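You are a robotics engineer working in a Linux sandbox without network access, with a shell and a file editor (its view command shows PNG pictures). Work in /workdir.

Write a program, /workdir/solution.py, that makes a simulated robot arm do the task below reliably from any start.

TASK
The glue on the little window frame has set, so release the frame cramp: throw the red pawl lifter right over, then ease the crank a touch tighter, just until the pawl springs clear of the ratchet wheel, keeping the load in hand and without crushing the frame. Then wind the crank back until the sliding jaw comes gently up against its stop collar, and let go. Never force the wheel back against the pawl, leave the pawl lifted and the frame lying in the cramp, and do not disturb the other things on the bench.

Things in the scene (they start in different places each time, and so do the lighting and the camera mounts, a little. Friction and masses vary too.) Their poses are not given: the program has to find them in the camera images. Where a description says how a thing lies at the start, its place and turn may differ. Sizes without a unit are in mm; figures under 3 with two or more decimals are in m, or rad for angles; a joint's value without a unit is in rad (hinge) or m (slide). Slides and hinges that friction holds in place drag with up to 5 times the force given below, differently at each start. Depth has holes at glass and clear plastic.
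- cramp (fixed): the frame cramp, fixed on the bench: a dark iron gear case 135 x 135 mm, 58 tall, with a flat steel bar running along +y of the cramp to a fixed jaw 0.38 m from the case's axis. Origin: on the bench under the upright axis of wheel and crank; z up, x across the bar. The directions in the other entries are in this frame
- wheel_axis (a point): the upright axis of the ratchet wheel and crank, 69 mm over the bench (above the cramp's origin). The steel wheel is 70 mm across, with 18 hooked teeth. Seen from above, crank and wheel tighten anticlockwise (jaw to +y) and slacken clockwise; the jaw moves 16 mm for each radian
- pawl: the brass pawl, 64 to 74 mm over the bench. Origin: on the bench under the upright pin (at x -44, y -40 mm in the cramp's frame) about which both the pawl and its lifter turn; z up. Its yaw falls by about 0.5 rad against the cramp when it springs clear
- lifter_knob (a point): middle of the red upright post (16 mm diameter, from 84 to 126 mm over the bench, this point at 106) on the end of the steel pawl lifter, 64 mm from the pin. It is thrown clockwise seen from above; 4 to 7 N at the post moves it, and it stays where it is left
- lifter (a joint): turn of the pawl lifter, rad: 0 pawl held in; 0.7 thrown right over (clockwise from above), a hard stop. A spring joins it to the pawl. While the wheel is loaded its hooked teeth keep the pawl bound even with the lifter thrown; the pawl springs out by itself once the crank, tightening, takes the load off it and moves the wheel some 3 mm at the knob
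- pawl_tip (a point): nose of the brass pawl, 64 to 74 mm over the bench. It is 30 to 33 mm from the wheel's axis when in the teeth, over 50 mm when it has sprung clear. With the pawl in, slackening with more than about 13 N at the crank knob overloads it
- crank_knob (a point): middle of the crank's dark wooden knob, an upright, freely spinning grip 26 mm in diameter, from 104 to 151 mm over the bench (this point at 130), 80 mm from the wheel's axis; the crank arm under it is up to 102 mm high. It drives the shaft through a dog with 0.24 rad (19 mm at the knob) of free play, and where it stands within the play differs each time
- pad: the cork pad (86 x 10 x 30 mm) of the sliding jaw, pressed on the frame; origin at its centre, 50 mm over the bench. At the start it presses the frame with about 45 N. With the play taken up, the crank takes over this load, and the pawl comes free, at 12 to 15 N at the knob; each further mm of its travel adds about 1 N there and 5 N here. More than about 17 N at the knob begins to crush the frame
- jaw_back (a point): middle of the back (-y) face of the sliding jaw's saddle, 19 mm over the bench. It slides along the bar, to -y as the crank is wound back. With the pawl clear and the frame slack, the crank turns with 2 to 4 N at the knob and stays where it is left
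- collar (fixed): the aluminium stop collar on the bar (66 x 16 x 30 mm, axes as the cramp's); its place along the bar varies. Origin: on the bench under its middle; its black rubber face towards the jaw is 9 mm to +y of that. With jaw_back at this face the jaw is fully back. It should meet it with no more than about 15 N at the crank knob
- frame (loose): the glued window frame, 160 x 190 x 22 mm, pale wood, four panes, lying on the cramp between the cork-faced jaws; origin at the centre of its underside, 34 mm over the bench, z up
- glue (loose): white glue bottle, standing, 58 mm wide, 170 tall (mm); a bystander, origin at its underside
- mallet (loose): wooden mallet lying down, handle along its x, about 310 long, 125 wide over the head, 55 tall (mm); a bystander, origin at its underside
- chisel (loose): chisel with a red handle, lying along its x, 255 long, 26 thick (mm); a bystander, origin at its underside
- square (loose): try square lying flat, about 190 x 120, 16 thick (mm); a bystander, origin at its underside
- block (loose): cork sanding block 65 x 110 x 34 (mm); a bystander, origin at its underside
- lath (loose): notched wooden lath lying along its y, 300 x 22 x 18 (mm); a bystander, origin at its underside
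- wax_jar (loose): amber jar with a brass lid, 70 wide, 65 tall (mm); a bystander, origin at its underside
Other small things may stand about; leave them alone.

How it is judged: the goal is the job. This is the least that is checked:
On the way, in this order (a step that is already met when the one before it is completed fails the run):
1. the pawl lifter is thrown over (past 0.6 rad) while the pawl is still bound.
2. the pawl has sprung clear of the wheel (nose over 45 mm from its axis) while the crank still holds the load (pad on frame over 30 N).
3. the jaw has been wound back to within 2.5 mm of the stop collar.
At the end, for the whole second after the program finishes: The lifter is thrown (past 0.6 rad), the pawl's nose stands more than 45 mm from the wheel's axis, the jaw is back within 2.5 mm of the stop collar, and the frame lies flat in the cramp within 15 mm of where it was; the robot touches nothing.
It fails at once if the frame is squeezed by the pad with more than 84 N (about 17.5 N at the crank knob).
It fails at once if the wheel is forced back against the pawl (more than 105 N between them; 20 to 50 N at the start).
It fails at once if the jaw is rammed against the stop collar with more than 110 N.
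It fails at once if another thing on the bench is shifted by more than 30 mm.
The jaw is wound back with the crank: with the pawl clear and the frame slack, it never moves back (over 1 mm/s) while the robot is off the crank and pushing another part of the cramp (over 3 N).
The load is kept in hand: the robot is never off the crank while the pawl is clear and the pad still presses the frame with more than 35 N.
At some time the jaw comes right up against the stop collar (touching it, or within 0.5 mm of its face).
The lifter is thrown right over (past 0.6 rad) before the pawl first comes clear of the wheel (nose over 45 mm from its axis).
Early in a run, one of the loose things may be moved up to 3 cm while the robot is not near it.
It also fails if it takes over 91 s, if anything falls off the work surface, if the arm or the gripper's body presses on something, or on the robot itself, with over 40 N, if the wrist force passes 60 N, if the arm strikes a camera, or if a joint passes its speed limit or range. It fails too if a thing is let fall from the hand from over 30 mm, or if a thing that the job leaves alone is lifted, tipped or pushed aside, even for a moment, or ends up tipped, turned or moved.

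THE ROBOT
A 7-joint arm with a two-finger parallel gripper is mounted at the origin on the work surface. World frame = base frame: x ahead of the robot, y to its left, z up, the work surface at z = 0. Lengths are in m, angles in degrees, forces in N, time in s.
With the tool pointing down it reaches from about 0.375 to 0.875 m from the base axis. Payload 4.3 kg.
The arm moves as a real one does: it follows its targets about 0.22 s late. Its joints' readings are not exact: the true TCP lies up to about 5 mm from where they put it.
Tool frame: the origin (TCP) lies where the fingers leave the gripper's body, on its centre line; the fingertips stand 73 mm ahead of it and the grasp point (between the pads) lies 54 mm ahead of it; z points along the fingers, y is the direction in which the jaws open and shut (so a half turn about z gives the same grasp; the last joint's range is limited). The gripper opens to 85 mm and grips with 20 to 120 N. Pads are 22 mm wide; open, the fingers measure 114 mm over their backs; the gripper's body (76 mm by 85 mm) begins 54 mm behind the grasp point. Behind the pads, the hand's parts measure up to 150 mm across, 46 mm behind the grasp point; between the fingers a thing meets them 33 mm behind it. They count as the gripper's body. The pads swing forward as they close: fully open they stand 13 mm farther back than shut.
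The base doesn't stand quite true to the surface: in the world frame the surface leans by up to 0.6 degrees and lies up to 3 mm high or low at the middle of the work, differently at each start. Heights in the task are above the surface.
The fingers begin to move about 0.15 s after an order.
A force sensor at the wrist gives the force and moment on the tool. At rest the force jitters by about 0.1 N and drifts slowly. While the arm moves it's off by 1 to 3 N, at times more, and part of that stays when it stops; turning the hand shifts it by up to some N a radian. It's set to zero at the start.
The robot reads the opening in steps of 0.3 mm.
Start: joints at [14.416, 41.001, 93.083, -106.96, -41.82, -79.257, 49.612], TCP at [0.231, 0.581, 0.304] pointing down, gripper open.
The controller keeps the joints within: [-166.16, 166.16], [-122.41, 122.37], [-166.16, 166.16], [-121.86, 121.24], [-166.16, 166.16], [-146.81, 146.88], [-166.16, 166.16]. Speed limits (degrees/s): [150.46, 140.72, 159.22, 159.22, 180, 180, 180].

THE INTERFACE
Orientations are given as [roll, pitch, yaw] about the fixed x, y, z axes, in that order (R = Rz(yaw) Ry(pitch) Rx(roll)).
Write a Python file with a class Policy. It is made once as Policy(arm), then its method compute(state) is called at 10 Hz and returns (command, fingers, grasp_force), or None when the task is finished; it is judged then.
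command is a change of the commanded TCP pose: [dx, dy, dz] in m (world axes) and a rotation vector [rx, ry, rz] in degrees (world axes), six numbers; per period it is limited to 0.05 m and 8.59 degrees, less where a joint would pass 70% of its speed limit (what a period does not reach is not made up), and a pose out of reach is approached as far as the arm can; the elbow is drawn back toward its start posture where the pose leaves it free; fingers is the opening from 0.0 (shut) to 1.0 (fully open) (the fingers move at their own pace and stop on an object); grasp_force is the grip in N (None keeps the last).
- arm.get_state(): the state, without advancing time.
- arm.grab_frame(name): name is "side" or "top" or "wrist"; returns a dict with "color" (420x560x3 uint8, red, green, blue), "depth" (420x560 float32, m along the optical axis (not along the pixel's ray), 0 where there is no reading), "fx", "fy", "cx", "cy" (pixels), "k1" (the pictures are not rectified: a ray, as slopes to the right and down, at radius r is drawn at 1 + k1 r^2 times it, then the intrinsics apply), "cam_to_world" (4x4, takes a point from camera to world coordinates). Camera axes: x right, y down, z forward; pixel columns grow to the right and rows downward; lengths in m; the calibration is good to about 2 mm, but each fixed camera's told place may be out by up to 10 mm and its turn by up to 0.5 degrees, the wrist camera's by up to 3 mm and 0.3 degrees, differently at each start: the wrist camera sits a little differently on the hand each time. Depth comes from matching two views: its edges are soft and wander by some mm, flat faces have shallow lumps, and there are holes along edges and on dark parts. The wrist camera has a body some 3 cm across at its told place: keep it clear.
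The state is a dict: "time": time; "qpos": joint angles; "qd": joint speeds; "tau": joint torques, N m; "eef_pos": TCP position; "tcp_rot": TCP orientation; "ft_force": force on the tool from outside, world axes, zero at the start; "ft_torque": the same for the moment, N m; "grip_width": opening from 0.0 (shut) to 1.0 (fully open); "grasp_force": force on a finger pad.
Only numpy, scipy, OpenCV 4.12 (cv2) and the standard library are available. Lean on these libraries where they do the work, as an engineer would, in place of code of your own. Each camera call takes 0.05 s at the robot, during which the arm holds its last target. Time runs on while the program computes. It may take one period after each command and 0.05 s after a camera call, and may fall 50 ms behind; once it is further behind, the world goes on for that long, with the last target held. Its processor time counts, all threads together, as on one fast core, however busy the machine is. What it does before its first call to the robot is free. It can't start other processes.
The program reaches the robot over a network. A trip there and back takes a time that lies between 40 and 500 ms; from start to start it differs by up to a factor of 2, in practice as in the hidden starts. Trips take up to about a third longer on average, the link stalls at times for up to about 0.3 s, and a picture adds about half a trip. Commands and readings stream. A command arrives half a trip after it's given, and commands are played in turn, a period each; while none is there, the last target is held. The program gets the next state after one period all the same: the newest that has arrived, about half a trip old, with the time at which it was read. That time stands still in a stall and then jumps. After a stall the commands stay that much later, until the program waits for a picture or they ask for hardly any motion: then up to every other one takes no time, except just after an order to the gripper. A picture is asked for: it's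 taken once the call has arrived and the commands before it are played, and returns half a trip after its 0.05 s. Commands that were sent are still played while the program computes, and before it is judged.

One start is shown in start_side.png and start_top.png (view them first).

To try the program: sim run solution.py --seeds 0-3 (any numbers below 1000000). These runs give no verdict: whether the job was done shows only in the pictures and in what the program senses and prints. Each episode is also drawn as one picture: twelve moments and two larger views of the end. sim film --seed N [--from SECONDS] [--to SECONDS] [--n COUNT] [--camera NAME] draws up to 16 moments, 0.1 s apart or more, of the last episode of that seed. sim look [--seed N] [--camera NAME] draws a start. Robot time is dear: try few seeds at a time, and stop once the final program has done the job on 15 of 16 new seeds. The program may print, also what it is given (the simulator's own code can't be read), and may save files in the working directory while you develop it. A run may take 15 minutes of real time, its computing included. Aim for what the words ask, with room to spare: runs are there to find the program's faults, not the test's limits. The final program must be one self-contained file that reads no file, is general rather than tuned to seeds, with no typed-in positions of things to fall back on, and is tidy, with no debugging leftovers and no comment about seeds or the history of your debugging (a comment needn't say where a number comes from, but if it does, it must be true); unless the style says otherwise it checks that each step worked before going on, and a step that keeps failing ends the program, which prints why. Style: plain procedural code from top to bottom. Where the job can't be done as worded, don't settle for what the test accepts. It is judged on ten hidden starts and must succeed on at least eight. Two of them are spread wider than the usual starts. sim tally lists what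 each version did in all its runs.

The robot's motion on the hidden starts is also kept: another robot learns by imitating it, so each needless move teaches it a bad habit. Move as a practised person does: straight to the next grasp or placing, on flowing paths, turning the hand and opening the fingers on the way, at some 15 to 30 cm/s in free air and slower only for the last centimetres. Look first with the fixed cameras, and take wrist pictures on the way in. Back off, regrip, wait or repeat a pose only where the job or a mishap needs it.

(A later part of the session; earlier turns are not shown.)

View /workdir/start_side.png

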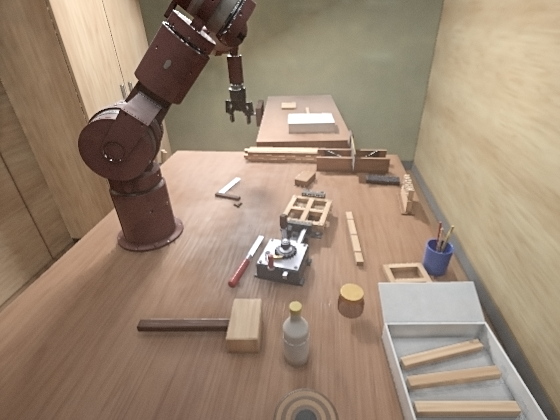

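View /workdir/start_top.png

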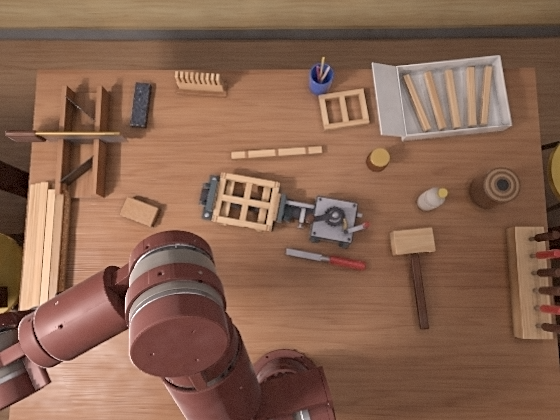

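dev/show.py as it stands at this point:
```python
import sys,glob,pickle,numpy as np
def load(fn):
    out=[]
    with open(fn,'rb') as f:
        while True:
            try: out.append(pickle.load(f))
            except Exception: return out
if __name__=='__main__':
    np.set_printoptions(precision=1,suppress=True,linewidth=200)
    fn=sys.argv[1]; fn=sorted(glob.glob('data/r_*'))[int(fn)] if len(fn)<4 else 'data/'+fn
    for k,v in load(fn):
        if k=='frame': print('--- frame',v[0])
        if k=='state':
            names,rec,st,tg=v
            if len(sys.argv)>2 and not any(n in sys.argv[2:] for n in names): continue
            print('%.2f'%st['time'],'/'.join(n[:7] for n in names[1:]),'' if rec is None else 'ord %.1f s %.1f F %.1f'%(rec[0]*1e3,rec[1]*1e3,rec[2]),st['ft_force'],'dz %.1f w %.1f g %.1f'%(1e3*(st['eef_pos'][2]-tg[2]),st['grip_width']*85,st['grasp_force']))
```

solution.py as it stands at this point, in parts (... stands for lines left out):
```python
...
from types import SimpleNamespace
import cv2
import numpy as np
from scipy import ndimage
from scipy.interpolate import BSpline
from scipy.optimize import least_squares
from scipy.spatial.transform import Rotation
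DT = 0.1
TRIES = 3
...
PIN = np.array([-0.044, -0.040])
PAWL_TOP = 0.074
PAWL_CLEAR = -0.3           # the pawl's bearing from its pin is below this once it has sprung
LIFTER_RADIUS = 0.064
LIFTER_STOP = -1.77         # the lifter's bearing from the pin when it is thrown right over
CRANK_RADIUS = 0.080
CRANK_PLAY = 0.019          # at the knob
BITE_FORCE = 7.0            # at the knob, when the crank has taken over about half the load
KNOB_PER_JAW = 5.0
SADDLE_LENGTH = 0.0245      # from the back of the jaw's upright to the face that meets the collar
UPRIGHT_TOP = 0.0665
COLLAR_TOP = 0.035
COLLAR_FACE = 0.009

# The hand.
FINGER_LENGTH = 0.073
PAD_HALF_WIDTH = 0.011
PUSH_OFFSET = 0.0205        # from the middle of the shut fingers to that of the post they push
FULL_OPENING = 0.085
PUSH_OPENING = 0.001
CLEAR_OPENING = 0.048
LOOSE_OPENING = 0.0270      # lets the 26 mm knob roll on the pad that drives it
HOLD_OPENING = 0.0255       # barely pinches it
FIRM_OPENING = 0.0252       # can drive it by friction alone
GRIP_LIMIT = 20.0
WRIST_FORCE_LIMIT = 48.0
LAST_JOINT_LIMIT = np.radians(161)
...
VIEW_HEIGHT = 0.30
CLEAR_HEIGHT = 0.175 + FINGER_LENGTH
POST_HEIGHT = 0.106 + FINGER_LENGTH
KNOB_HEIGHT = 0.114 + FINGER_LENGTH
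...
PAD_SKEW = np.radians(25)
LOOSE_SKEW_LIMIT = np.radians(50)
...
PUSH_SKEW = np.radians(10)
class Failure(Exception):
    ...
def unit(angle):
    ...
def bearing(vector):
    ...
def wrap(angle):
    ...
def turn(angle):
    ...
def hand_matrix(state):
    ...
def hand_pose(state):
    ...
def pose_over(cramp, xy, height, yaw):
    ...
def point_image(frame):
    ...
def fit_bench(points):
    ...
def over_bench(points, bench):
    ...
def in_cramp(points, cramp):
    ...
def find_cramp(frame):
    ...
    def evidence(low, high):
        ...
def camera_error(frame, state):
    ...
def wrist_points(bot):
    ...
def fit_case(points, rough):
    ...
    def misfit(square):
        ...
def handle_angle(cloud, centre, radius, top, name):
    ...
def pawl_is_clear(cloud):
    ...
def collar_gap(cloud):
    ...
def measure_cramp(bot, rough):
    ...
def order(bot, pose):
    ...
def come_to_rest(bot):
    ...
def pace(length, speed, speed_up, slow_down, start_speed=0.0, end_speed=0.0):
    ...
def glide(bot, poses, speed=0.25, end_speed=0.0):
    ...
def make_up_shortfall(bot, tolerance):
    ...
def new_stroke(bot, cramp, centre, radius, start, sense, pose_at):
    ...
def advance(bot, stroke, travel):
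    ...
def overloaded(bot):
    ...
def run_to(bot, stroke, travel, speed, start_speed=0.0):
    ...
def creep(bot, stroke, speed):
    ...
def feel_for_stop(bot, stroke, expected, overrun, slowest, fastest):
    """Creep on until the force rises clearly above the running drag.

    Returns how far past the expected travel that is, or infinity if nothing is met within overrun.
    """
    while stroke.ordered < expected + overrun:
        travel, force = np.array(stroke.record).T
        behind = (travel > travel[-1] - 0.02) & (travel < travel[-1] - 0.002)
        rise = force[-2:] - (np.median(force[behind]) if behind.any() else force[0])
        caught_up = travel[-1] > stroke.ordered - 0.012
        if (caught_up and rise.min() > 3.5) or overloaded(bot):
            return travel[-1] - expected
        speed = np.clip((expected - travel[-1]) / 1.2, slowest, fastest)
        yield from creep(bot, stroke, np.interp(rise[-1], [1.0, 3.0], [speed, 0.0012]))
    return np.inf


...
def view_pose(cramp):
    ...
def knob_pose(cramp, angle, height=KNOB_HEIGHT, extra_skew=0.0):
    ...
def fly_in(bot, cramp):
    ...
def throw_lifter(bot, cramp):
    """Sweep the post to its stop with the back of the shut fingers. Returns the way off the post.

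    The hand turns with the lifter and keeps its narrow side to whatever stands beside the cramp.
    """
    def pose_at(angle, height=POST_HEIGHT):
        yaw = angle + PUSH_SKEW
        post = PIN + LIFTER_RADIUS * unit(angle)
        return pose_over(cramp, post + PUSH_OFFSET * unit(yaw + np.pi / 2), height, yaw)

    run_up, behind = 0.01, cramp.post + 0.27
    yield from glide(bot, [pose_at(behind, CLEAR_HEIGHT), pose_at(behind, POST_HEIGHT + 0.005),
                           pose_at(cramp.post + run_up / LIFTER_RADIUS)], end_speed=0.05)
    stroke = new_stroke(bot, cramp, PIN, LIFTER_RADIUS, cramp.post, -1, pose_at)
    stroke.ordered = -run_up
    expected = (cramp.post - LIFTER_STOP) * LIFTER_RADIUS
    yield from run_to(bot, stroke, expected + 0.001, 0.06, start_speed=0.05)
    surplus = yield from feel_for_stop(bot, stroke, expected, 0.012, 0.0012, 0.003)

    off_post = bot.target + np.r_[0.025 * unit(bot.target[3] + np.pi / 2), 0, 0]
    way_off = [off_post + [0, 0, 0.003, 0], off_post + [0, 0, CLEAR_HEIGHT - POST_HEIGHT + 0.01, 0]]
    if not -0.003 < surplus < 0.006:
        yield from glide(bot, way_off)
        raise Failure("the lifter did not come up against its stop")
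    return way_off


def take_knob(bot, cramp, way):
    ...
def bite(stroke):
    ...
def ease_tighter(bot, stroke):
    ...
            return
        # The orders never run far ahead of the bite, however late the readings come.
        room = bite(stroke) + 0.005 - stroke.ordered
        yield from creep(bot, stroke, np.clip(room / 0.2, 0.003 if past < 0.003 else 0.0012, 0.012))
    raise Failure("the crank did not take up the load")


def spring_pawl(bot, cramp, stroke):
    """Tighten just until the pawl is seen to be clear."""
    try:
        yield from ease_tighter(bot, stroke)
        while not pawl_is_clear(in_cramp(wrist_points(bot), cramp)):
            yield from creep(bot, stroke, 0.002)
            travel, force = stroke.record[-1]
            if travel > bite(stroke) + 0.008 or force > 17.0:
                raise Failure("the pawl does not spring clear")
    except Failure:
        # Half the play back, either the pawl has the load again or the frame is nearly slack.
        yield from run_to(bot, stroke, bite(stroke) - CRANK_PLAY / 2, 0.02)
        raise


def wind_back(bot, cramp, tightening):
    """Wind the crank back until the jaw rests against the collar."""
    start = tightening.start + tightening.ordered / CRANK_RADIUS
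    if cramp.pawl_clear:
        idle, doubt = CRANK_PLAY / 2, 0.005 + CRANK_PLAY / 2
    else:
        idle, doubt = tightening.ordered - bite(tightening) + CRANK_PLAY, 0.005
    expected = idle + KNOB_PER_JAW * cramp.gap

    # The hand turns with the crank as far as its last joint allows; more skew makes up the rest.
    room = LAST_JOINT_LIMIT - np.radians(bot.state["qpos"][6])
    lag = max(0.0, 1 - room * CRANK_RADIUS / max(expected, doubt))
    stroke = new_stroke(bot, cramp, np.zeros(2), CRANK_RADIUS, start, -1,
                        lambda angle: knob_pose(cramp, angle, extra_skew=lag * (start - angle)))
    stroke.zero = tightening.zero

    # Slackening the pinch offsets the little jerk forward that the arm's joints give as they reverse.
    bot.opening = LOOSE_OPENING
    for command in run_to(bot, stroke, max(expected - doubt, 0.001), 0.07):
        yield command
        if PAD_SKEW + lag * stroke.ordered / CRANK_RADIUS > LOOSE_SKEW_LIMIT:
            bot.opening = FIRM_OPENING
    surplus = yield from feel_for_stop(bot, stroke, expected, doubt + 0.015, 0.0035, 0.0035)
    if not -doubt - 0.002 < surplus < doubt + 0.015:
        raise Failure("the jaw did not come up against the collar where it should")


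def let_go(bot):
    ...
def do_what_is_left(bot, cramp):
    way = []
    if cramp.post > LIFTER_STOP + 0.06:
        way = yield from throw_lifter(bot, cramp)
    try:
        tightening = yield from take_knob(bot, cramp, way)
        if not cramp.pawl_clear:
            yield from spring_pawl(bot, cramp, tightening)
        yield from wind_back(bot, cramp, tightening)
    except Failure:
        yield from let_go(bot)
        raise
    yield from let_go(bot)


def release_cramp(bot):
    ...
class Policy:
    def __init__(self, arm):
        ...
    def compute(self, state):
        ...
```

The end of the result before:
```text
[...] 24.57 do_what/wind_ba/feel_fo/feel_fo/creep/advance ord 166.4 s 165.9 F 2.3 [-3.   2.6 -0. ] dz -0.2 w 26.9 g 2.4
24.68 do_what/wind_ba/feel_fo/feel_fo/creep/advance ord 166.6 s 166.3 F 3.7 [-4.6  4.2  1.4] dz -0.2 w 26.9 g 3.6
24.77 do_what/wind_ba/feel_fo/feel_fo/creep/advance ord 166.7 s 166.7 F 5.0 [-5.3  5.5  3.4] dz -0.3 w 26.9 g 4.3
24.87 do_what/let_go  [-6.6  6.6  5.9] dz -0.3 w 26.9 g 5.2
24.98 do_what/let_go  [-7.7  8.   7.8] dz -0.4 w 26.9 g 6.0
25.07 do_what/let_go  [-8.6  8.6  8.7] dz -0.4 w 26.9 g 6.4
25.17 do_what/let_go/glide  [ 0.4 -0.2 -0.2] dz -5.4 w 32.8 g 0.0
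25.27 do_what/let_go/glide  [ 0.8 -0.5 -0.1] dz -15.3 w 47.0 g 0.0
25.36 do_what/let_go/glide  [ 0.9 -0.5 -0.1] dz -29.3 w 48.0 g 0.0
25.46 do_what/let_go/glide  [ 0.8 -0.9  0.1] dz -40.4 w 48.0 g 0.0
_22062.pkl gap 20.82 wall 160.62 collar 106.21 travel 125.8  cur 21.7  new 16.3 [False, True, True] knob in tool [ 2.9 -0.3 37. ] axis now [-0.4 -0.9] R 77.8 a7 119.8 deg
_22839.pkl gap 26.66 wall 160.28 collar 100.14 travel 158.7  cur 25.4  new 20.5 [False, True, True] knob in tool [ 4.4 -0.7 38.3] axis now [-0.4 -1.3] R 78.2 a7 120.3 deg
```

```bash
cd /workdir; python3 - <<'E'
s=open('solution.py').read()
s=s.replace("PUSH_OFFSET = 0.0205 ","PUSH_OFFSET = 0.0197 ")
s=s.replace("expected, 0.012, 0.0012, 0.003)","expected, 0.014, 0.0016, 0.004)").replace("(expected - travel[-1]) / 1.2,","(expected - travel[-1]) / 0.9,")
s=s.replace("    expected = idle + KNOB_PER_JAW * cramp.gap\n","    expected = idle + LOOSE_OPENING - HOLD_OPENING + KNOB_PER_JAW * cramp.gap\n")
open('solution.py','w').write(s)
E
python3 - <<'E'
import sys; sys.path.insert(0,'dev'); sys.path.insert(0,'.')
from show import *
import solution as S
from types import SimpleNamespace as NS
L=load('data/r_1799232564796_22062.pkl'); Fr=[v[1] for k,v in L if k=='frame']; cr=NS(**[v for k,v in L if k=='cramp'][0])
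for f in (Fr[2],Fr[-1]):
    P=S.point_image(f); c=S.fit_case(P,cr); cl=S.in_cramp(P,c); b=cl[(cl[:,1]<-0.11)&(cl[:,0]>-0.02)&(cl[:,0]<0.07)]
    for lo,hi in((0.06,0.08),(0.08,0.1),(0.165,0.175)):
        q=b[(b[:,2]>lo)&(b[:,2]<hi)]; print(lo,len(q),(np.median(q[:,0])*1e3).round(1) if len(q) else '',(np.percentile(q[:,1],95)*1e3).round(1) if len(q) else '',end=' | ')
    print()
E
md5sum solution.py; sim run dev/wrap.py --seeds 1000-1007 | grep -v -e drawn; python3 dev/summ.py 8
```

```text
0.06 878 35.1 -117.4 | 0.08 1143 33.8 -118.3 | 0.165 1369 30.3 -135.6 | 
0.06 677 32.3 -117.3 | 0.08 889 31.0 -118.2 | 0.165 2244 30.1 -135.8 | 
1c033f684c88f059bf5f1366e555de24  solution.py
seed 1000: ran (26.41 s, 0.17 s of it while the program computed)
  peaks (forces smoothed over 0.04 s; joint_speed as a share of its limit): {'wrist_N': 32.16, 'joint_speed': 0.4}
  printed:
    r_1799232630861_24001.pkl
    stop surplus 1.3 mm
    stop surplus 3.8 mm
    done at 23.0 s
    END pawl clear True lifter 0.71 gap 1.2
seed 1001: ran (27.69 s, 0.24 s of it while the program computed)
  peaks (forces smoothed over 0.04 s; joint_speed as a share of its limit): {'wrist_N': 33.63, 'joint_speed': 0.42}
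  printed:
    r_1799232630662_24002.pkl
    stop surplus 0.5 mm
    stop surplus 2.9 mm
    done at 24.2 s
    END pawl clear True lifter 0.72 gap 1.1
seed 1002: ran (23.66 s, 0.13 s of it while the program computed)
  peaks (forces smoothed over 0.04 s; joint_speed as a share of its limit): {'wrist_N': 21.84, 'joint_speed': 0.42}
  printed:
    r_1799232630814_24005.pkl
    stop surplus -0.8 mm
    stop surplus -0.1 mm
    done at 20.0 s
    END pawl clear True lifter 0.71 gap 1.3
seed 1003: ran (28.59 s, 0.24 s of it while the program computed)
  peaks (forces smoothed over 0.04 s; joint_speed as a share of its limit): {'wrist_N': 23.78, 'joint_speed': 0.44}
  printed:
    r_1799232630878_24003.pkl
    stop surplus -0.4 mm
    stop surplus 1.3 mm
    done at 25.3 s
    END pawl clear True lifter 0.71 gap 1.3
seed 1004: ran (23.77 s, 0.16 s of it while the program computed)
  peaks (forces smoothed over 0.04 s; joint_speed as a share of its limit): {'wrist_N': 19.98, 'joint_speed': 0.43}
  printed:
    r_1799232648349_25068.pkl
    stop surplus 0.2 mm
    stop surplus -0.4 mm
    done at 20.5 s
    END pawl clear True lifter 0.71 gap 1.3
seed 1005: ran (25.72 s, 0.18 s of it while the program computed)
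  peaks (forces smoothed over 0.04 s; joint_speed as a share of its limit): {'wrist_N': 26.56, 'joint_speed': 0.51}
  printed:
    r_1799232649093_25071.pkl
    stop surplus 0.9 mm
    stop surplus 2.2 mm
    done at 22.6 s
    END pawl clear True lifter 0.70 gap 0.6
seed 1006: ran (26.62 s, 0.12 s of it while the program computed)
  peaks (forces smoothed over 0.04 s; joint_speed as a share of its limit): {'wrist_N': 35.0, 'joint_speed': 0.47}
  printed:
    r_1799232651852_25360.pkl
    stop surplus 0.9 mm
    stop surplus 6.2 mm
    done at 23.2 s
    END pawl clear True lifter 0.70 gap 0.5
seed 1007: ran (25.69 s, 0.17 s of it while the program computed)
  peaks (forces smoothed over 0.04 s; joint_speed as a share of its limit): {'wrist_N': 31.57, 'joint_speed': 0.51}
  printed:
    r_1799232651999_25363.pkl
    stop surplus 0.9 mm
    stop surplus 0.4 mm
    done at 22.1 s
    END pawl clear True lifter 0.69 gap 0.8
8 run
r_1799232630662_24002.pkl T 24.2 xy 0.64 -0.11 yaw 8 knob 107 post -1.057 gap 25.5
   lifter drag 19.2 feel 1.8s | descent off 1.5 grip Ft -1.0..0.2 pinch 2.7 | tighten 5.2s max 16.7 | drag 1.3 feel 2.9s stopF 7.6 | q7 148 q4 -121.3 maxF 35
r_1799232630814_24005.pkl T 20.0 xy 0.60 -0.17 yaw -3 knob 112 post -1.063 gap 20.2
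   lifter drag 6.6 feel 0.7s | descent off 1.6 grip Ft -1.0..0.2 pinch 3.0 | tighten 3.9s max 15.7 | drag 2.3 feel 1.9s stopF 10.1 | q7 155 q4 -121.5 maxF 21
r_1799232630861_24001.pkl T 23.0 xy 0.57 -0.10 yaw -7 knob 114 post -1.058 gap 25.8
   lifter drag 18.0 feel 2.4s | descent off 3.4 grip Ft -1.4..0.0 pinch 4.2 | tighten 3.8s max 15.8 | drag 2.6 feel 2.9s stopF 9.7 | q7 159 q4 -121.5 maxF 32
r_1799232630878_24003.pkl T 25.3 xy 0.64 -0.18 yaw 4 knob 107 post -1.056 gap 17.5
   lifter drag 11.5 feel 1.1s | descent off 2.2 grip Ft -1.1..0.3 pinch 3.5 | tighten 7.7s max 16.7 | drag 1.6 feel 2.3s stopF 9.6 | q7 146 q4 -119.1 maxF 22
r_1799232648349_25068.pkl T 20.5 xy 0.56 -0.08 yaw -3 knob 116 post -1.055 gap 15.7
   lifter drag 7.1 feel 1.9s | descent off 4.5 grip Ft -0.4..0.6 pinch 3.6 | tighten 3.5s max 16.1 | drag 2.0 feel 1.8s stopF 10.3 | q7 148 q4 -121.5 maxF 20
r_1799232649093_25071.pkl T 22.6 xy 0.51 -0.12 yaw 3 knob 108 post -1.067 gap 12.9
   lifter drag 15.6 feel 2.8s | descent off 5.7 grip Ft -0.5..0.3 pinch 4.6 | tighten 4.5s max 15.8 | drag 1.2 feel 2.5s stopF 7.5 | q7 113 q4 -121.7 maxF 27
r_1799232651852_25360.pkl T 23.2 xy 0.52 -0.01 yaw -7 knob 116 post -1.065 gap 22.6
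   lifter drag 20.4 feel 3.0s | descent off 2.1 grip Ft -1.0..0.0 pinch 4.3 | tighten 3.5s max 15.7 | drag 1.0 feel 3.7s stopF 8.0 | q7 161 q4 -121.6 maxF 34
r_1799232651999_25363.pkl T 22.1 xy 0.50 0.03 yaw -7 knob 107 post -1.083 gap 14.6
   lifter drag 17.4 feel 3.0s | descent off 2.5 grip Ft -1.0..0.0 pinch 3.7 | tighten 4.4s max 15.8 | drag 0.8 feel 2.1s stopF 9.9 | q7 147 q4 -121.7 maxF 32
```

```bash
cd /workdir; python3 dev/show.py r_1799232630878_24003.pkl spring_pawl wind_back | cut -c1-125 | sed -n 3,100p | awk 'NR%2==1 || /frame/' | head -60
cat > dev/pad.py <<'E'
import sys; sys.path.insert(0,'dev')
from show import *
for fn in sorted(glob.glob('data/r_*'))[-int(sys.argv[1]):]:
    L=load(fn); S=[v for k,v in L if k=='state']; nf=sum(k=='frame' for k,v in L)-4
    W=np.array([v[1] for v in S if 'wind_back' in v[0] and v[1]]); T=np.array([v[1] for v in S if 'spring_pawl' in v[0] and v[1]])
    top=W[:8,1].min(); F=-W[:,2]; i=np.flatnonzero(F<7)[0]
    drag_fwd=np.median(T[(T[:,1]>0.0005)&(T[:,2]<3),2])
    print(fn[-10:],'pawl pictures',nf,'peak knob force %.1f'%F[:10].max(),'at picture %.1f'%T[-1,2],'play friction %.1f'%drag_fwd,'pad upper est %.0f'%(5*(F[:10].max()-drag_fwd)))
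E
python3 dev/pad.py 8
```

```text
--- frame wrist
11.47 do_what/spring_/ease_ti/creep/advance ord 2.4 s -0.1 F -1.0 [-1.1 -0.6  2.7] dz 0.4 w 25.6 g 3.5
11.67 do_what/spring_/ease_ti/creep/advance ord 4.3 s -0.1 F -0.5 [-0.5 -0.6  3.1] dz 0.4 w 25.6 g 3.5
11.88 do_what/spring_/ease_ti/creep/advance ord 5.5 s 1.2 F 1.7 [ 3.3 -4.   6.8] dz -0.6 w 25.6 g 4.5
12.07 do_what/spring_/ease_ti/creep/advance ord 7.1 s 2.8 F 1.7 [ 4.3 -6.   3.1] dz -0.9 w 25.6 g 4.8
12.28 do_what/spring_/ease_ti/creep/advance ord 8.5 s 4.1 F 1.3 [ 3.7 -5.4  3.7] dz -0.9 w 25.6 g 4.8
12.47 do_what/spring_/ease_ti/creep/advance ord 9.7 s 5.4 F 1.2 [ 4.1 -6.1  3.3] dz -0.9 w 25.6 g 4.8
12.68 do_what/spring_/ease_ti/creep/advance ord 11.1 s 6.8 F 1.0 [ 3.9 -5.9  4.4] dz -0.9 w 25.6 g 4.8
12.88 do_what/spring_/ease_ti/creep/advance ord 12.4 s 8.0 F 1.3 [ 4.4 -6.1  4.4] dz -0.8 w 25.6 g 4.8
13.07 do_what/spring_/ease_ti/creep/advance ord 13.7 s 9.3 F 1.3 [ 4.3 -5.6  4.4] dz -0.8 w 25.6 g 4.9
13.28 do_what/spring_/ease_ti/creep/advance ord 15.0 s 10.6 F 1.3 [ 4.1 -4.9  4.8] dz -0.8 w 25.6 g 4.9
13.47 do_what/spring_/ease_ti/creep/advance ord 16.2 s 11.8 F 0.8 [ 3.8 -5.3  5.8] dz -0.8 w 25.6 g 5.1
13.68 do_what/spring_/ease_ti/creep/advance ord 17.5 s 13.1 F 1.3 [ 4.1 -4.6  6.8] dz -0.9 w 25.6 g 5.1
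13.86 do_what/spring_/ease_ti/creep/advance ord 18.7 s 14.2 F 1.2 [ 3.6 -3.9  9.1] dz -0.9 w 25.6 g 5.2
14.07 do_what/spring_/ease_ti/creep/advance ord 19.9 s 15.5 F 3.6 [ 5.5 -2.3  7.7] dz -0.9 w 25.6 g 5.2
14.28 do_what/spring_/ease_ti/creep/advance ord 21.0 s 16.6 F 7.0 [6.8 1.9 6.9] dz -0.9 w 25.6 g 5.2
14.47 do_what/spring_/ease_ti/creep/advance ord 21.6 s 17.4 F 8.0 [7.5 2.8 7. ] dz -0.9 w 25.6 g 5.9
14.66 do_what/spring_/ease_ti/creep/advance ord 22.2 s 18.0 F 9.6 [8.5 4.2 9.4] dz -1.0 w 25.6 g 6.4
14.88 do_what/spring_/ease_ti/creep/advance ord 22.8 s 18.5 F 10.7 [ 8.8  5.7 12.6] dz -1.0 w 25.6 g 7.0
15.07 do_what/spring_/ease_ti/creep/advance ord 23.4 s 18.9 F 11.2 [ 8.6  6.8 12.7] dz -1.2 w 25.6 g 7.4
15.28 do_what/spring_/ease_ti/creep/advance ord 24.0 s 19.4 F 10.9 [ 8.1  7.  14.7] dz -1.4 w 25.6 g 7.7
15.47 do_what/spring_/ease_ti/creep/advance ord 24.4 s 19.8 F 11.9 [ 8.6  8.  13.4] dz -1.6 w 25.6 g 7.8
15.68 do_what/spring_/ease_ti/creep/advance ord 24.7 s 20.2 F 11.8 [ 7.9  8.8 14.8] dz -1.7 w 25.6 g 8.0
15.88 do_what/spring_/ease_ti/creep/advance ord 24.9 s 20.6 F 12.1 [ 7.6  9.7 13.2] dz -1.7 w 25.6 g 8.1
16.07 do_what/spring_/ease_ti/creep/advance ord 25.2 s 20.7 F 12.2 [8.1 9.2 9.3] dz -1.6 w 25.6 g 7.9
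16.27 do_what/spring_/ease_ti/creep/advance ord 25.4 s 20.8 F 12.2 [8.3 8.9 5.6] dz -1.5 w 25.6 g 7.7
16.48 do_what/spring_/ease_ti/creep/advance ord 25.6 s 20.9 F 12.3 [8.6 8.7 2.7] dz -1.5 w 25.6 g 7.7
16.68 do_what/spring_/ease_ti/creep/advance ord 25.9 s 21.0 F 12.3 [8.4 8.9 0.1] dz -1.4 w 25.6 g 7.7
16.88 do_what/spring_/ease_ti/creep/advance ord 26.1 s 21.1 F 12.3 [ 8.5  8.9 -2. ] dz -1.3 w 25.6 g 7.7
17.07 do_what/spring_/ease_ti/creep/advance ord 26.4 s 21.2 F 12.4 [ 8.4  9.  -3.9] dz -1.3 w 25.6 g 7.8
17.27 do_what/spring_/ease_ti/creep/advance ord 26.6 s 21.3 F 12.2 [ 8.1  9.2 -5.4] dz -1.2 w 25.6 g 7.8
17.47 do_what/spring_/ease_ti/creep/advance ord 26.8 s 21.5 F 12.4 [ 9.3  7.9 -6.8] dz -1.2 w 25.6 g 7.8
17.57 do_what/spring_/ease_ti/creep/advance ord 27.0 s 21.6 F 12.6 [ 9.2  8.4 -8.1] dz -1.2 w 25.6 g 7.8
17.87 do_what/spring_/ease_ti/creep/advance ord 27.1 s 21.9 F 12.7 [ 9.5  8.1 -9.1] dz -1.1 w 25.6 g 7.9
18.07 do_what/spring_/ease_ti/creep/advance ord 27.3 s 21.9 F 12.6 [  9.7   7.7 -10.1] dz -1.1 w 25.6 g 7.9
18.27 do_what/spring_/ease_ti/creep/advance ord 27.6 s 22.0 F 12.0 [  9.6   6.8 -12.8] dz -1.0 w 25.6 g 7.9
18.48 do_what/spring_/ease_ti/creep/advance ord 27.8 s 22.1 F 12.6 [ 10.4   6.8 -13.8] dz -1.0 w 25.6 g 8.2
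18.67 do_what/spring_/ease_ti/creep/advance ord 28.0 s 22.2 F 12.8 [ 10.4   7.  -14. ] dz -1.0 w 25.6 g 8.2
--- frame wrist
--- frame wrist
--- frame wrist
19.86 do_what/wind_ba ord 4.5 s 5.5 F -14.5 [ 10.7   9.6 -11.8] dz -1.0 w 25.6 g 9.0
20.06 do_what/wind_ba ord 15.0 s 5.3 F -14.6 [ 6.7 14.6 -7.1] dz -1.2 w 26.9 g 8.4
20.26 do_what/wind_ba ord 29.0 s 5.8 F -11.6 [ 5.7 11.2 13.1] dz -2.3 w 26.9 g 6.8
20.46 do_what/wind_ba ord 43.0 s 13.6 F -5.7 [3.1 5.5 6.1] dz -2.6 w 26.9 g 3.1
20.65 do_what/wind_ba ord 57.0 s 24.1 F 1.5 [-1.8 -0.1  2.4] dz -3.2 w 26.9 g 1.2
20.86 do_what/wind_ba ord 71.0 s 37.7 F 0.4 [-0.  -1.9 -0.1] dz -3.3 w 26.9 g 0.6
21.05 do_what/wind_ba ord 85.0 s 50.8 F -0.2 [ 0.1 -0.5 -0. ] dz -3.3 w 26.9 g 0.2
21.24 do_what/wind_ba ord 98.3 s 64.7 F 1.0 [-1.1 -0.6 -1.1] dz -2.0 w 26.9 g 1.0
_24002.pkl pawl pictures 1 peak knob force 16.5 at picture 13.6 play friction 1.5 pad upper est 75
_24005.pkl pawl pictures 1 peak knob force 15.6 at picture 14.3 play friction 1.2 pad upper est 72
_24001.pkl pawl pictures 1 peak knob force 15.7 at picture 13.8 play friction 1.2 pad upper est 72
_24003.pkl pawl pictures 3 peak knob force 16.2 at picture 13.0 play friction 1.2 pad upper est 75
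_25068.pkl pawl pictures 1 peak knob force 16.1 at picture 14.4 play friction 1.6 pad upper est 72
_25071.pkl pawl pictures 1 peak knob force 15.9 at picture 14.3 play friction 1.5 pad upper est 72
_25360.pkl pawl pictures 1 peak knob force 15.6 at picture 13.7 play friction 1.3 pad upper est 72
_25363.pkl pawl pictures 1 peak knob force 15.8 at picture 13.5 play friction 1.1 pad upper est 74
```

```bash
cd /workdir; md5sum solution.py; sim run dev/wrap.py --seeds 1008-1015 | grep -v -e drawn -e pkl; python3 dev/summ.py 8; python3 dev/pad.py 8
cat > dev/ends.py <<'E'
import sys; sys.path.insert(0,'dev'); sys.path.insert(0,'.')
from show import *
import cv2, solution as S
from types import SimpleNamespace as NS
ims=[]
for fn in sorted(glob.glob('data/r_*'))[-16:]:
    L=load(fn); Fr=[v[1] for k,v in L if k=='frame']; cr=NS(**[v for k,v in L if k=='cramp'][0]); ims.append(cv2.resize(Fr[-1]['color'][:330,:,::-1],None,fx=.75,fy=.75,interpolation=cv2.INTER_AREA))
    out=[]
    for f in (Fr[2],Fr[-1]):
        P=S.point_image(f); cl=S.in_cramp(P,S.fit_case(P,cr)); q=cl[(abs(cl[:,2]-0.056)<0.002)&(cl[:,1]>0.16)&(cl[:,1]<0.21)&(abs(cl[:,0]+0.065)<0.012)]
        out.append((np.percentile(q[:,1],3)*1e3,np.median(q[:,2])*1e3) if len(q)>20 else (np.nan,np.nan))
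    St=[v for k,v in L if k=='state']; free=[np.linalg.norm(v[2]['ft_force']) for v in St if 'fly_in' in v[0] or (v[0][-2:]==['throw_lifter','glide'])]
    print('frame edge y %.1f -> %.1f, top %.1f -> %.1f'%(out[0][0],out[1][0],out[0][1],out[1][1]),'free-air force max %.1f'%max(free))
cv2.imwrite('pics/a.png',np.vstack([np.hstack(ims[i:i+4]) for i in range(0,16,4)]))
E
python3 dev/ends.py
```

View /workdir/pics/a.png

```text
1c033f684c88f059bf5f1366e555de24  solution.py
seed 1008: ran (24.04 s, 0.23 s of it while the program computed)
  peaks (forces smoothed over 0.04 s; joint_speed as a share of its limit): {'wrist_N': 20.7, 'joint_speed': 0.5}
  printed:
    stop surplus 0.3 mm
    stop surplus 1.1 mm
    done at 20.7 s
    END pawl clear True lifter 0.72 gap 1.2
seed 1009: ran (24.1 s, 0.25 s of it while the program computed)
  peaks (forces smoothed over 0.04 s; joint_speed as a share of its limit): {'wrist_N': 23.02, 'joint_speed': 0.42}
  printed:
    stop surplus -0.8 mm
    stop surplus -0.7 mm
    done at 20.7 s
    END pawl clear True lifter 0.70 gap 0.8
seed 1010: ran (23.7 s, 0.25 s of it while the program computed)
  peaks (forces smoothed over 0.04 s; joint_speed as a share of its limit): {'wrist_N': 23.75, 'joint_speed': 0.46}
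  printed:
    stop surplus 1.1 mm
    stop surplus -1.3 mm
    done at 20.4 s
    END pawl clear True lifter 0.71 gap 1.2
seed 1011: ran (23.88 s, 0.19 s of it while the program computed)
  peaks (forces smoothed over 0.04 s; joint_speed as a share of its limit): {'wrist_N': 31.06, 'joint_speed': 0.47}
  printed:
    stop surplus 0.8 mm
    stop surplus -2.1 mm
    done at 20.3 s
    END pawl clear True lifter 0.69 gap 0.5
seed 1012: ran (24.93 s, 0.16 s of it while the program computed)
  peaks (forces smoothed over 0.04 s; joint_speed as a share of its limit): {'wrist_N': 22.97, 'joint_speed': 0.52}
  printed:
    stop surplus 1.6 mm
    stop surplus 1.0 mm
    done at 21.7 s
    END pawl clear True lifter 0.71 gap 1.4
seed 1013: ran (25.66 s, 0.17 s of it while the program computed)
  peaks (forces smoothed over 0.04 s; joint_speed as a share of its limit): {'wrist_N': 25.7, 'joint_speed': 0.42}
  printed:
    stop surplus 0.1 mm
    stop surplus 4.4 mm
    done at 22.4 s
    END pawl clear True lifter 0.70 gap 1.1
seed 1014: ran (23.4 s, 0.17 s of it while the program computed)
  peaks (forces smoothed over 0.04 s; joint_speed as a share of its limit): {'wrist_N': 28.11, 'joint_speed': 0.44}
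  printed:
    stop surplus -0.9 mm
    stop surplus 3.1 mm
    done at 20.0 s
    END pawl clear True lifter 0.70 gap 1.6
seed 1015: ran (23.31 s, 0.19 s of it while the program computed)
  peaks (forces smoothed over 0.04 s; joint_speed as a share of its limit): {'wrist_N': 28.16, 'joint_speed': 0.39}
  printed:
    stop surplus -0.4 mm
    stop surplus 1.2 mm
    done at 20.0 s
    END pawl clear True lifter 0.70 gap 0.6
8 run
r_1799232693967_30366.pkl T 20.3 xy 0.52 -0.02 yaw -10 knob 110 post -1.071 gap 23.3
   lifter drag 19.4 feel 1.6s | descent off 1.6 grip Ft -0.9..0.0 pinch 3.6 | tighten 4.1s max 16.2 | drag 1.6 feel 1.4s stopF 5.9 | q7 158 q4 -121.5 maxF 30
r_1799232693974_30365.pkl T 20.7 xy 0.58 -0.22 yaw -5 knob 107 post -1.058 gap 19.4
   lifter drag 10.0 feel 0.6s | descent off 1.4 grip Ft -0.3..0.2 pinch 4.0 | tighten 4.6s max 16.2 | drag 2.0 feel 1.8s stopF 9.6 | q7 154 q4 -121.5 maxF 23
r_1799232693981_30369.pkl T 20.4 xy 0.55 -0.12 yaw 11 knob 116 post -1.058 gap 17.3
   lifter drag 12.7 feel 2.5s | descent off 5.7 grip Ft -1.2..0.1 pinch 4.9 | tighten 3.1s max 15.2 | drag 2.0 feel 1.5s stopF 8.0 | q7 131 q4 -121.6 maxF 24
r_1799232694001_30367.pkl T 20.7 xy 0.52 0.04 yaw 11 knob 112 post -1.065 gap 15.5
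   lifter drag 10.8 feel 1.8s | descent off 4.8 grip Ft -0.2..0.2 pinch 5.2 | tighten 4.1s max 14.9 | drag 1.7 feel 2.2s stopF 8.0 | q7 134 q4 -121.6 maxF 21
r_1799232711556_31256.pkl T 21.7 xy 0.49 -0.10 yaw 8 knob 113 post -1.066 gap 18.4
   lifter drag 12.1 feel 3.1s | descent off 6.3 grip Ft -0.8..0.5 pinch 5.8 | tighten 3.4s max 15.5 | drag 1.2 feel 2.2s stopF 8.3 | q7 125 q4 -121.7 maxF 23
r_1799232711563_31277.pkl T 22.4 xy 0.60 -0.21 yaw -2 knob 104 post -1.066 gap 24.5
   lifter drag 12.8 feel 1.4s | descent off 1.6 grip Ft -1.0..0.2 pinch 2.7 | tighten 3.7s max 16.0 | drag 0.7 feel 3.3s stopF 5.8 | q7 152 q4 -121.5 maxF 26
r_1799232712014_31314.pkl T 20.0 xy 0.55 0.03 yaw 11 knob 113 post -1.062 gap 25.4
   lifter drag 8.1 feel 0.3s | descent off 4.5 grip Ft -0.3..0.2 pinch 4.0 | tighten 4.0s max 15.5 | drag 3.2 feel 2.3s stopF 11.1 | q7 159 q4 -121.6 maxF 26
r_1799232712920_31317.pkl T 20.0 xy 0.56 0.02 yaw -10 knob 105 post -1.071 gap 27.0
   lifter drag 11.9 feel 0.4s | descent off 2.4 grip Ft -1.3..0.2 pinch 3.2 | tighten 3.9s max 16.3 | drag 1.5 feel 2.2s stopF 8.1 | q7 157 q4 -121.5 maxF 27
_30366.pkl pawl pictures 1 peak knob force 16.1 at picture 14.4 play friction 1.1 pad upper est 75
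_30365.pkl pawl pictures 1 peak knob force 16.1 at picture 13.7 play friction 1.4 pad upper est 73
_30369.pkl pawl pictures 1 peak knob force 15.2 at picture 13.2 play friction 1.4 pad upper est 69
_30367.pkl pawl pictures 1 peak knob force 14.9 at picture 13.0 play friction 1.2 pad upper est 69
_31256.pkl pawl pictures 1 peak knob force 15.4 at picture 13.5 play friction 1.5 pad upper est 69
_31277.pkl pawl pictures 1 peak knob force 16.3 at picture 14.4 play friction 1.2 pad upper est 75
_31314.pkl pawl pictures 1 peak knob force 15.3 at picture 13.3 play friction 1.4 pad upper est 69
_31317.pkl pawl pictures 1 peak knob force 16.5 at picture 14.3 play friction 1.3 pad upper est 76
frame edge y 187.8 -> 189.5, top 55.8 -> 55.9 free-air force max 2.9
frame edge y 188.3 -> 189.0, top 55.8 -> 55.9 free-air force max 3.7
frame edge y 188.2 -> 189.0, top 56.1 -> 55.8 free-air force max 4.1
frame edge y 188.9 -> 189.4, top 56.0 -> 56.0 free-air force max 3.4
frame edge y 188.6 -> 189.5, top 55.6 -> 55.9 free-air force max 4.3
frame edge y 188.7 -> 188.8, top 56.0 -> 55.9 free-air force max 4.6
frame edge y 189.1 -> 188.7, top 56.0 -> 55.7 free-air force max 4.2
frame edge y 188.1 -> 188.6, top 56.1 -> 55.9 free-air force max 3.8
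frame edge y 189.1 -> 188.6, top 56.0 -> 56.0 free-air force max 3.4
frame edge y 189.4 -> 188.6, top 55.9 -> 55.8 free-air force max 3.3
frame edge y 188.9 -> 189.4, top 56.1 -> 55.9 free-air force max 4.3
frame edge y 188.6 -> 190.2, top 56.0 -> 55.9 free-air force max 3.2
frame edge y 188.5 -> 189.3, top 56.1 -> 56.1 free-air force max 3.2
frame edge y 188.3 -> 188.5, top 56.1 -> 55.9 free-air force max 3.7
frame edge y 188.5 -> 190.0, top 56.1 -> 56.0 free-air force max 3.0
frame edge y 189.0 -> 188.8, top 56.0 -> 55.9 free-air force max 3.3
```

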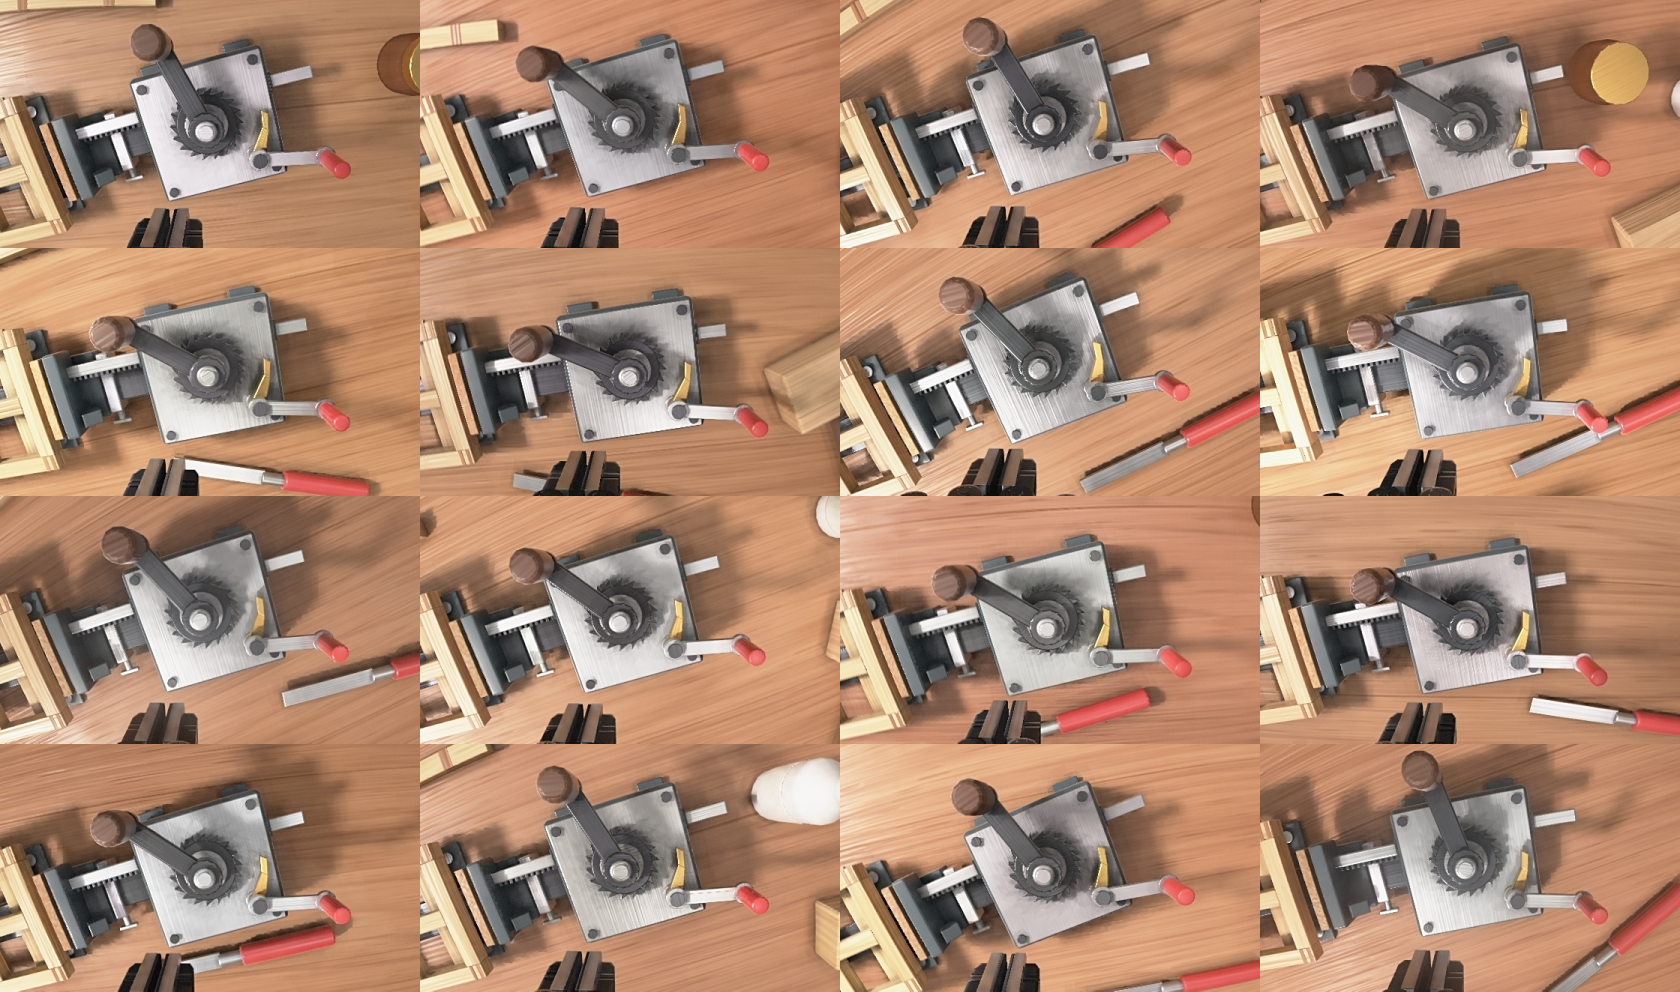

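```bash
cd /workdir; md5sum solution.py; grep -n -i -e print -e seed -e "open(" solution.py; sim run solution.py --seeds 1016-1016; sim tally
```

```text
1c033f684c88f059bf5f1366e555de24  solution.py
572:            print(f"Looking again: {failure}")
588:            print(f"Giving up: {failure}")
seed 1016: ran (23.77 s, 0.17 s of it while the program computed)
  peaks (forces smoothed over 0.04 s; joint_speed as a share of its limit): {'wrist_N': 22.41, 'joint_speed': 0.35}
seed 1016 drawn, picture: /workdir/pics/film_39_1016.png
1 run
version 1, dev/grab.py: 1 runs, on seeds 0; peak wrist force 0 N, highest fall 0 mm, largest shift of a thing to be left alone 0 mm
version 2, dev/explore.py: 3 runs, on seeds 0-2; peak wrist force 1 N, highest fall 0 mm, largest shift of a thing to be left alone 0 mm
version 3, dev/exp2.py: 1 runs, on seeds 1; peak wrist force 1 N, highest fall 0 mm, largest shift of a thing to be left alone 0 mm
version 4, dev/exp2.py: 1 runs, on seeds 1; peak wrist force 60 N, highest fall 0 mm, largest shift of a thing to be left alone 0 mm
version 5, dev/exp2.py: 1 runs, on seeds 1; peak wrist force 50 N, highest fall 0 mm, largest shift of a thing to be left alone 0 mm
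version 6, dev/wrap.py: 5 runs, on seeds 1-5; peak wrist force 49 N, highest fall 0 mm, largest shift of a thing to be left alone 0 mm
version 7, dev/wrap.py: 5 runs, on seeds 5-8; peak wrist force 35 N, highest fall 0 mm, largest shift of a thing to be left alone 0 mm
version 8, dev/wrap_skew.py: 2 runs, on seeds 9-10; peak wrist force 45 N, highest fall 0 mm, largest shift of a thing to be left alone 0 mm
version 9, dev/wrap_fault.py: 1 runs, on seeds 11; peak wrist force 22 N, highest fall 0 mm, largest shift of a thing to be left alone 0 mm
version 10, dev/wrap.py: 18 runs, on seeds 10,136,1000-1015; peak wrist force 35 N, highest fall 0 mm, largest shift of a thing to be left alone 0 mm
version 11, solution.py as it stands: 1 runs, on seeds 1016; peak wrist force 22 N, highest fall 0 mm, largest shift of a thing to be left alone 0 mm
```

View /workdir/pics/film_39_1016.png

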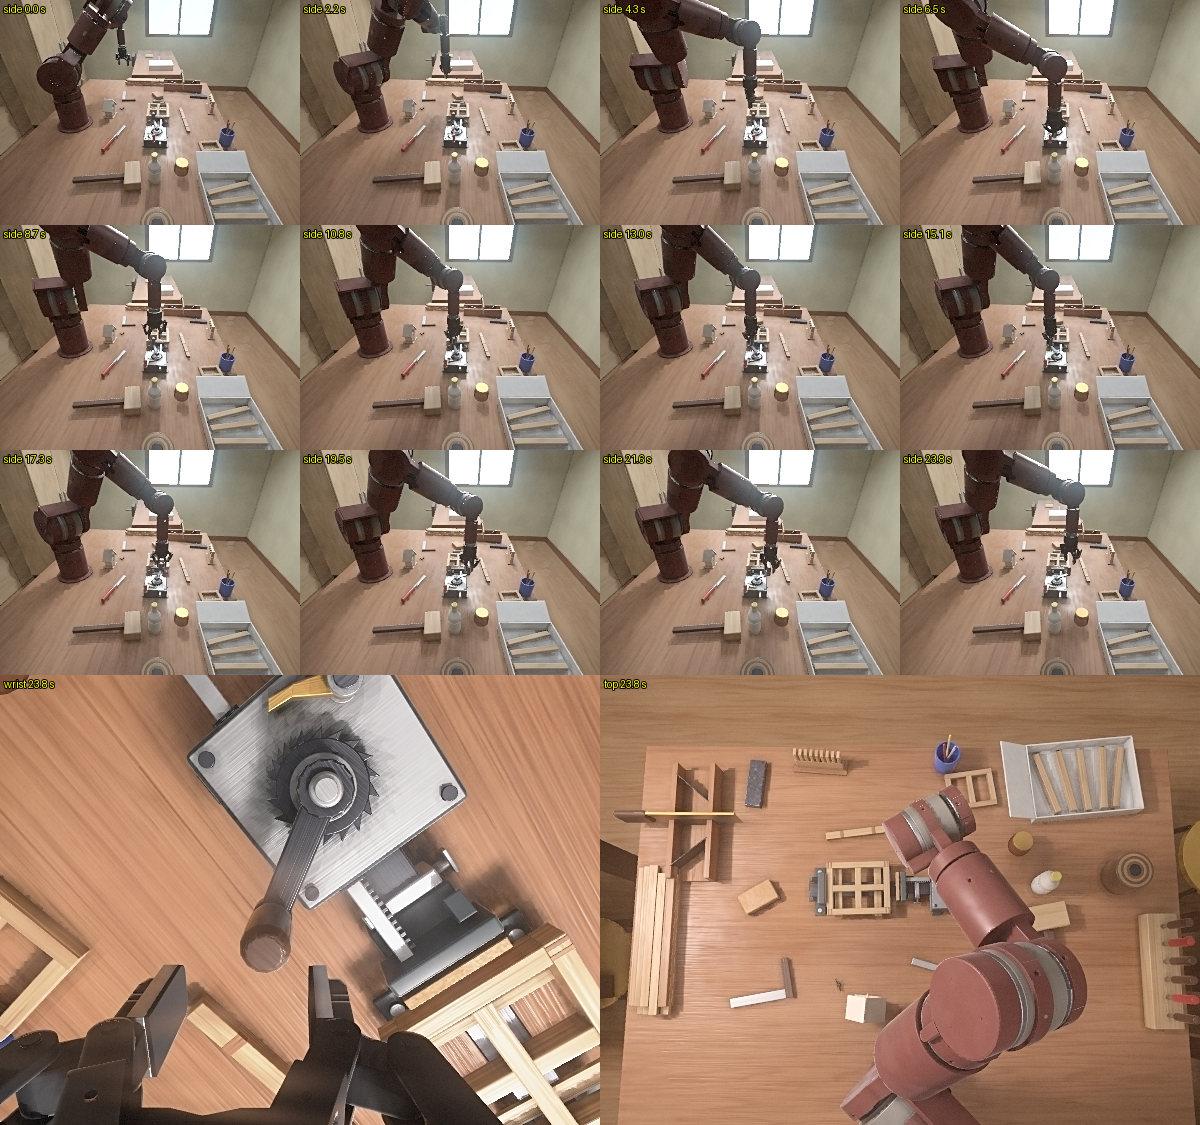

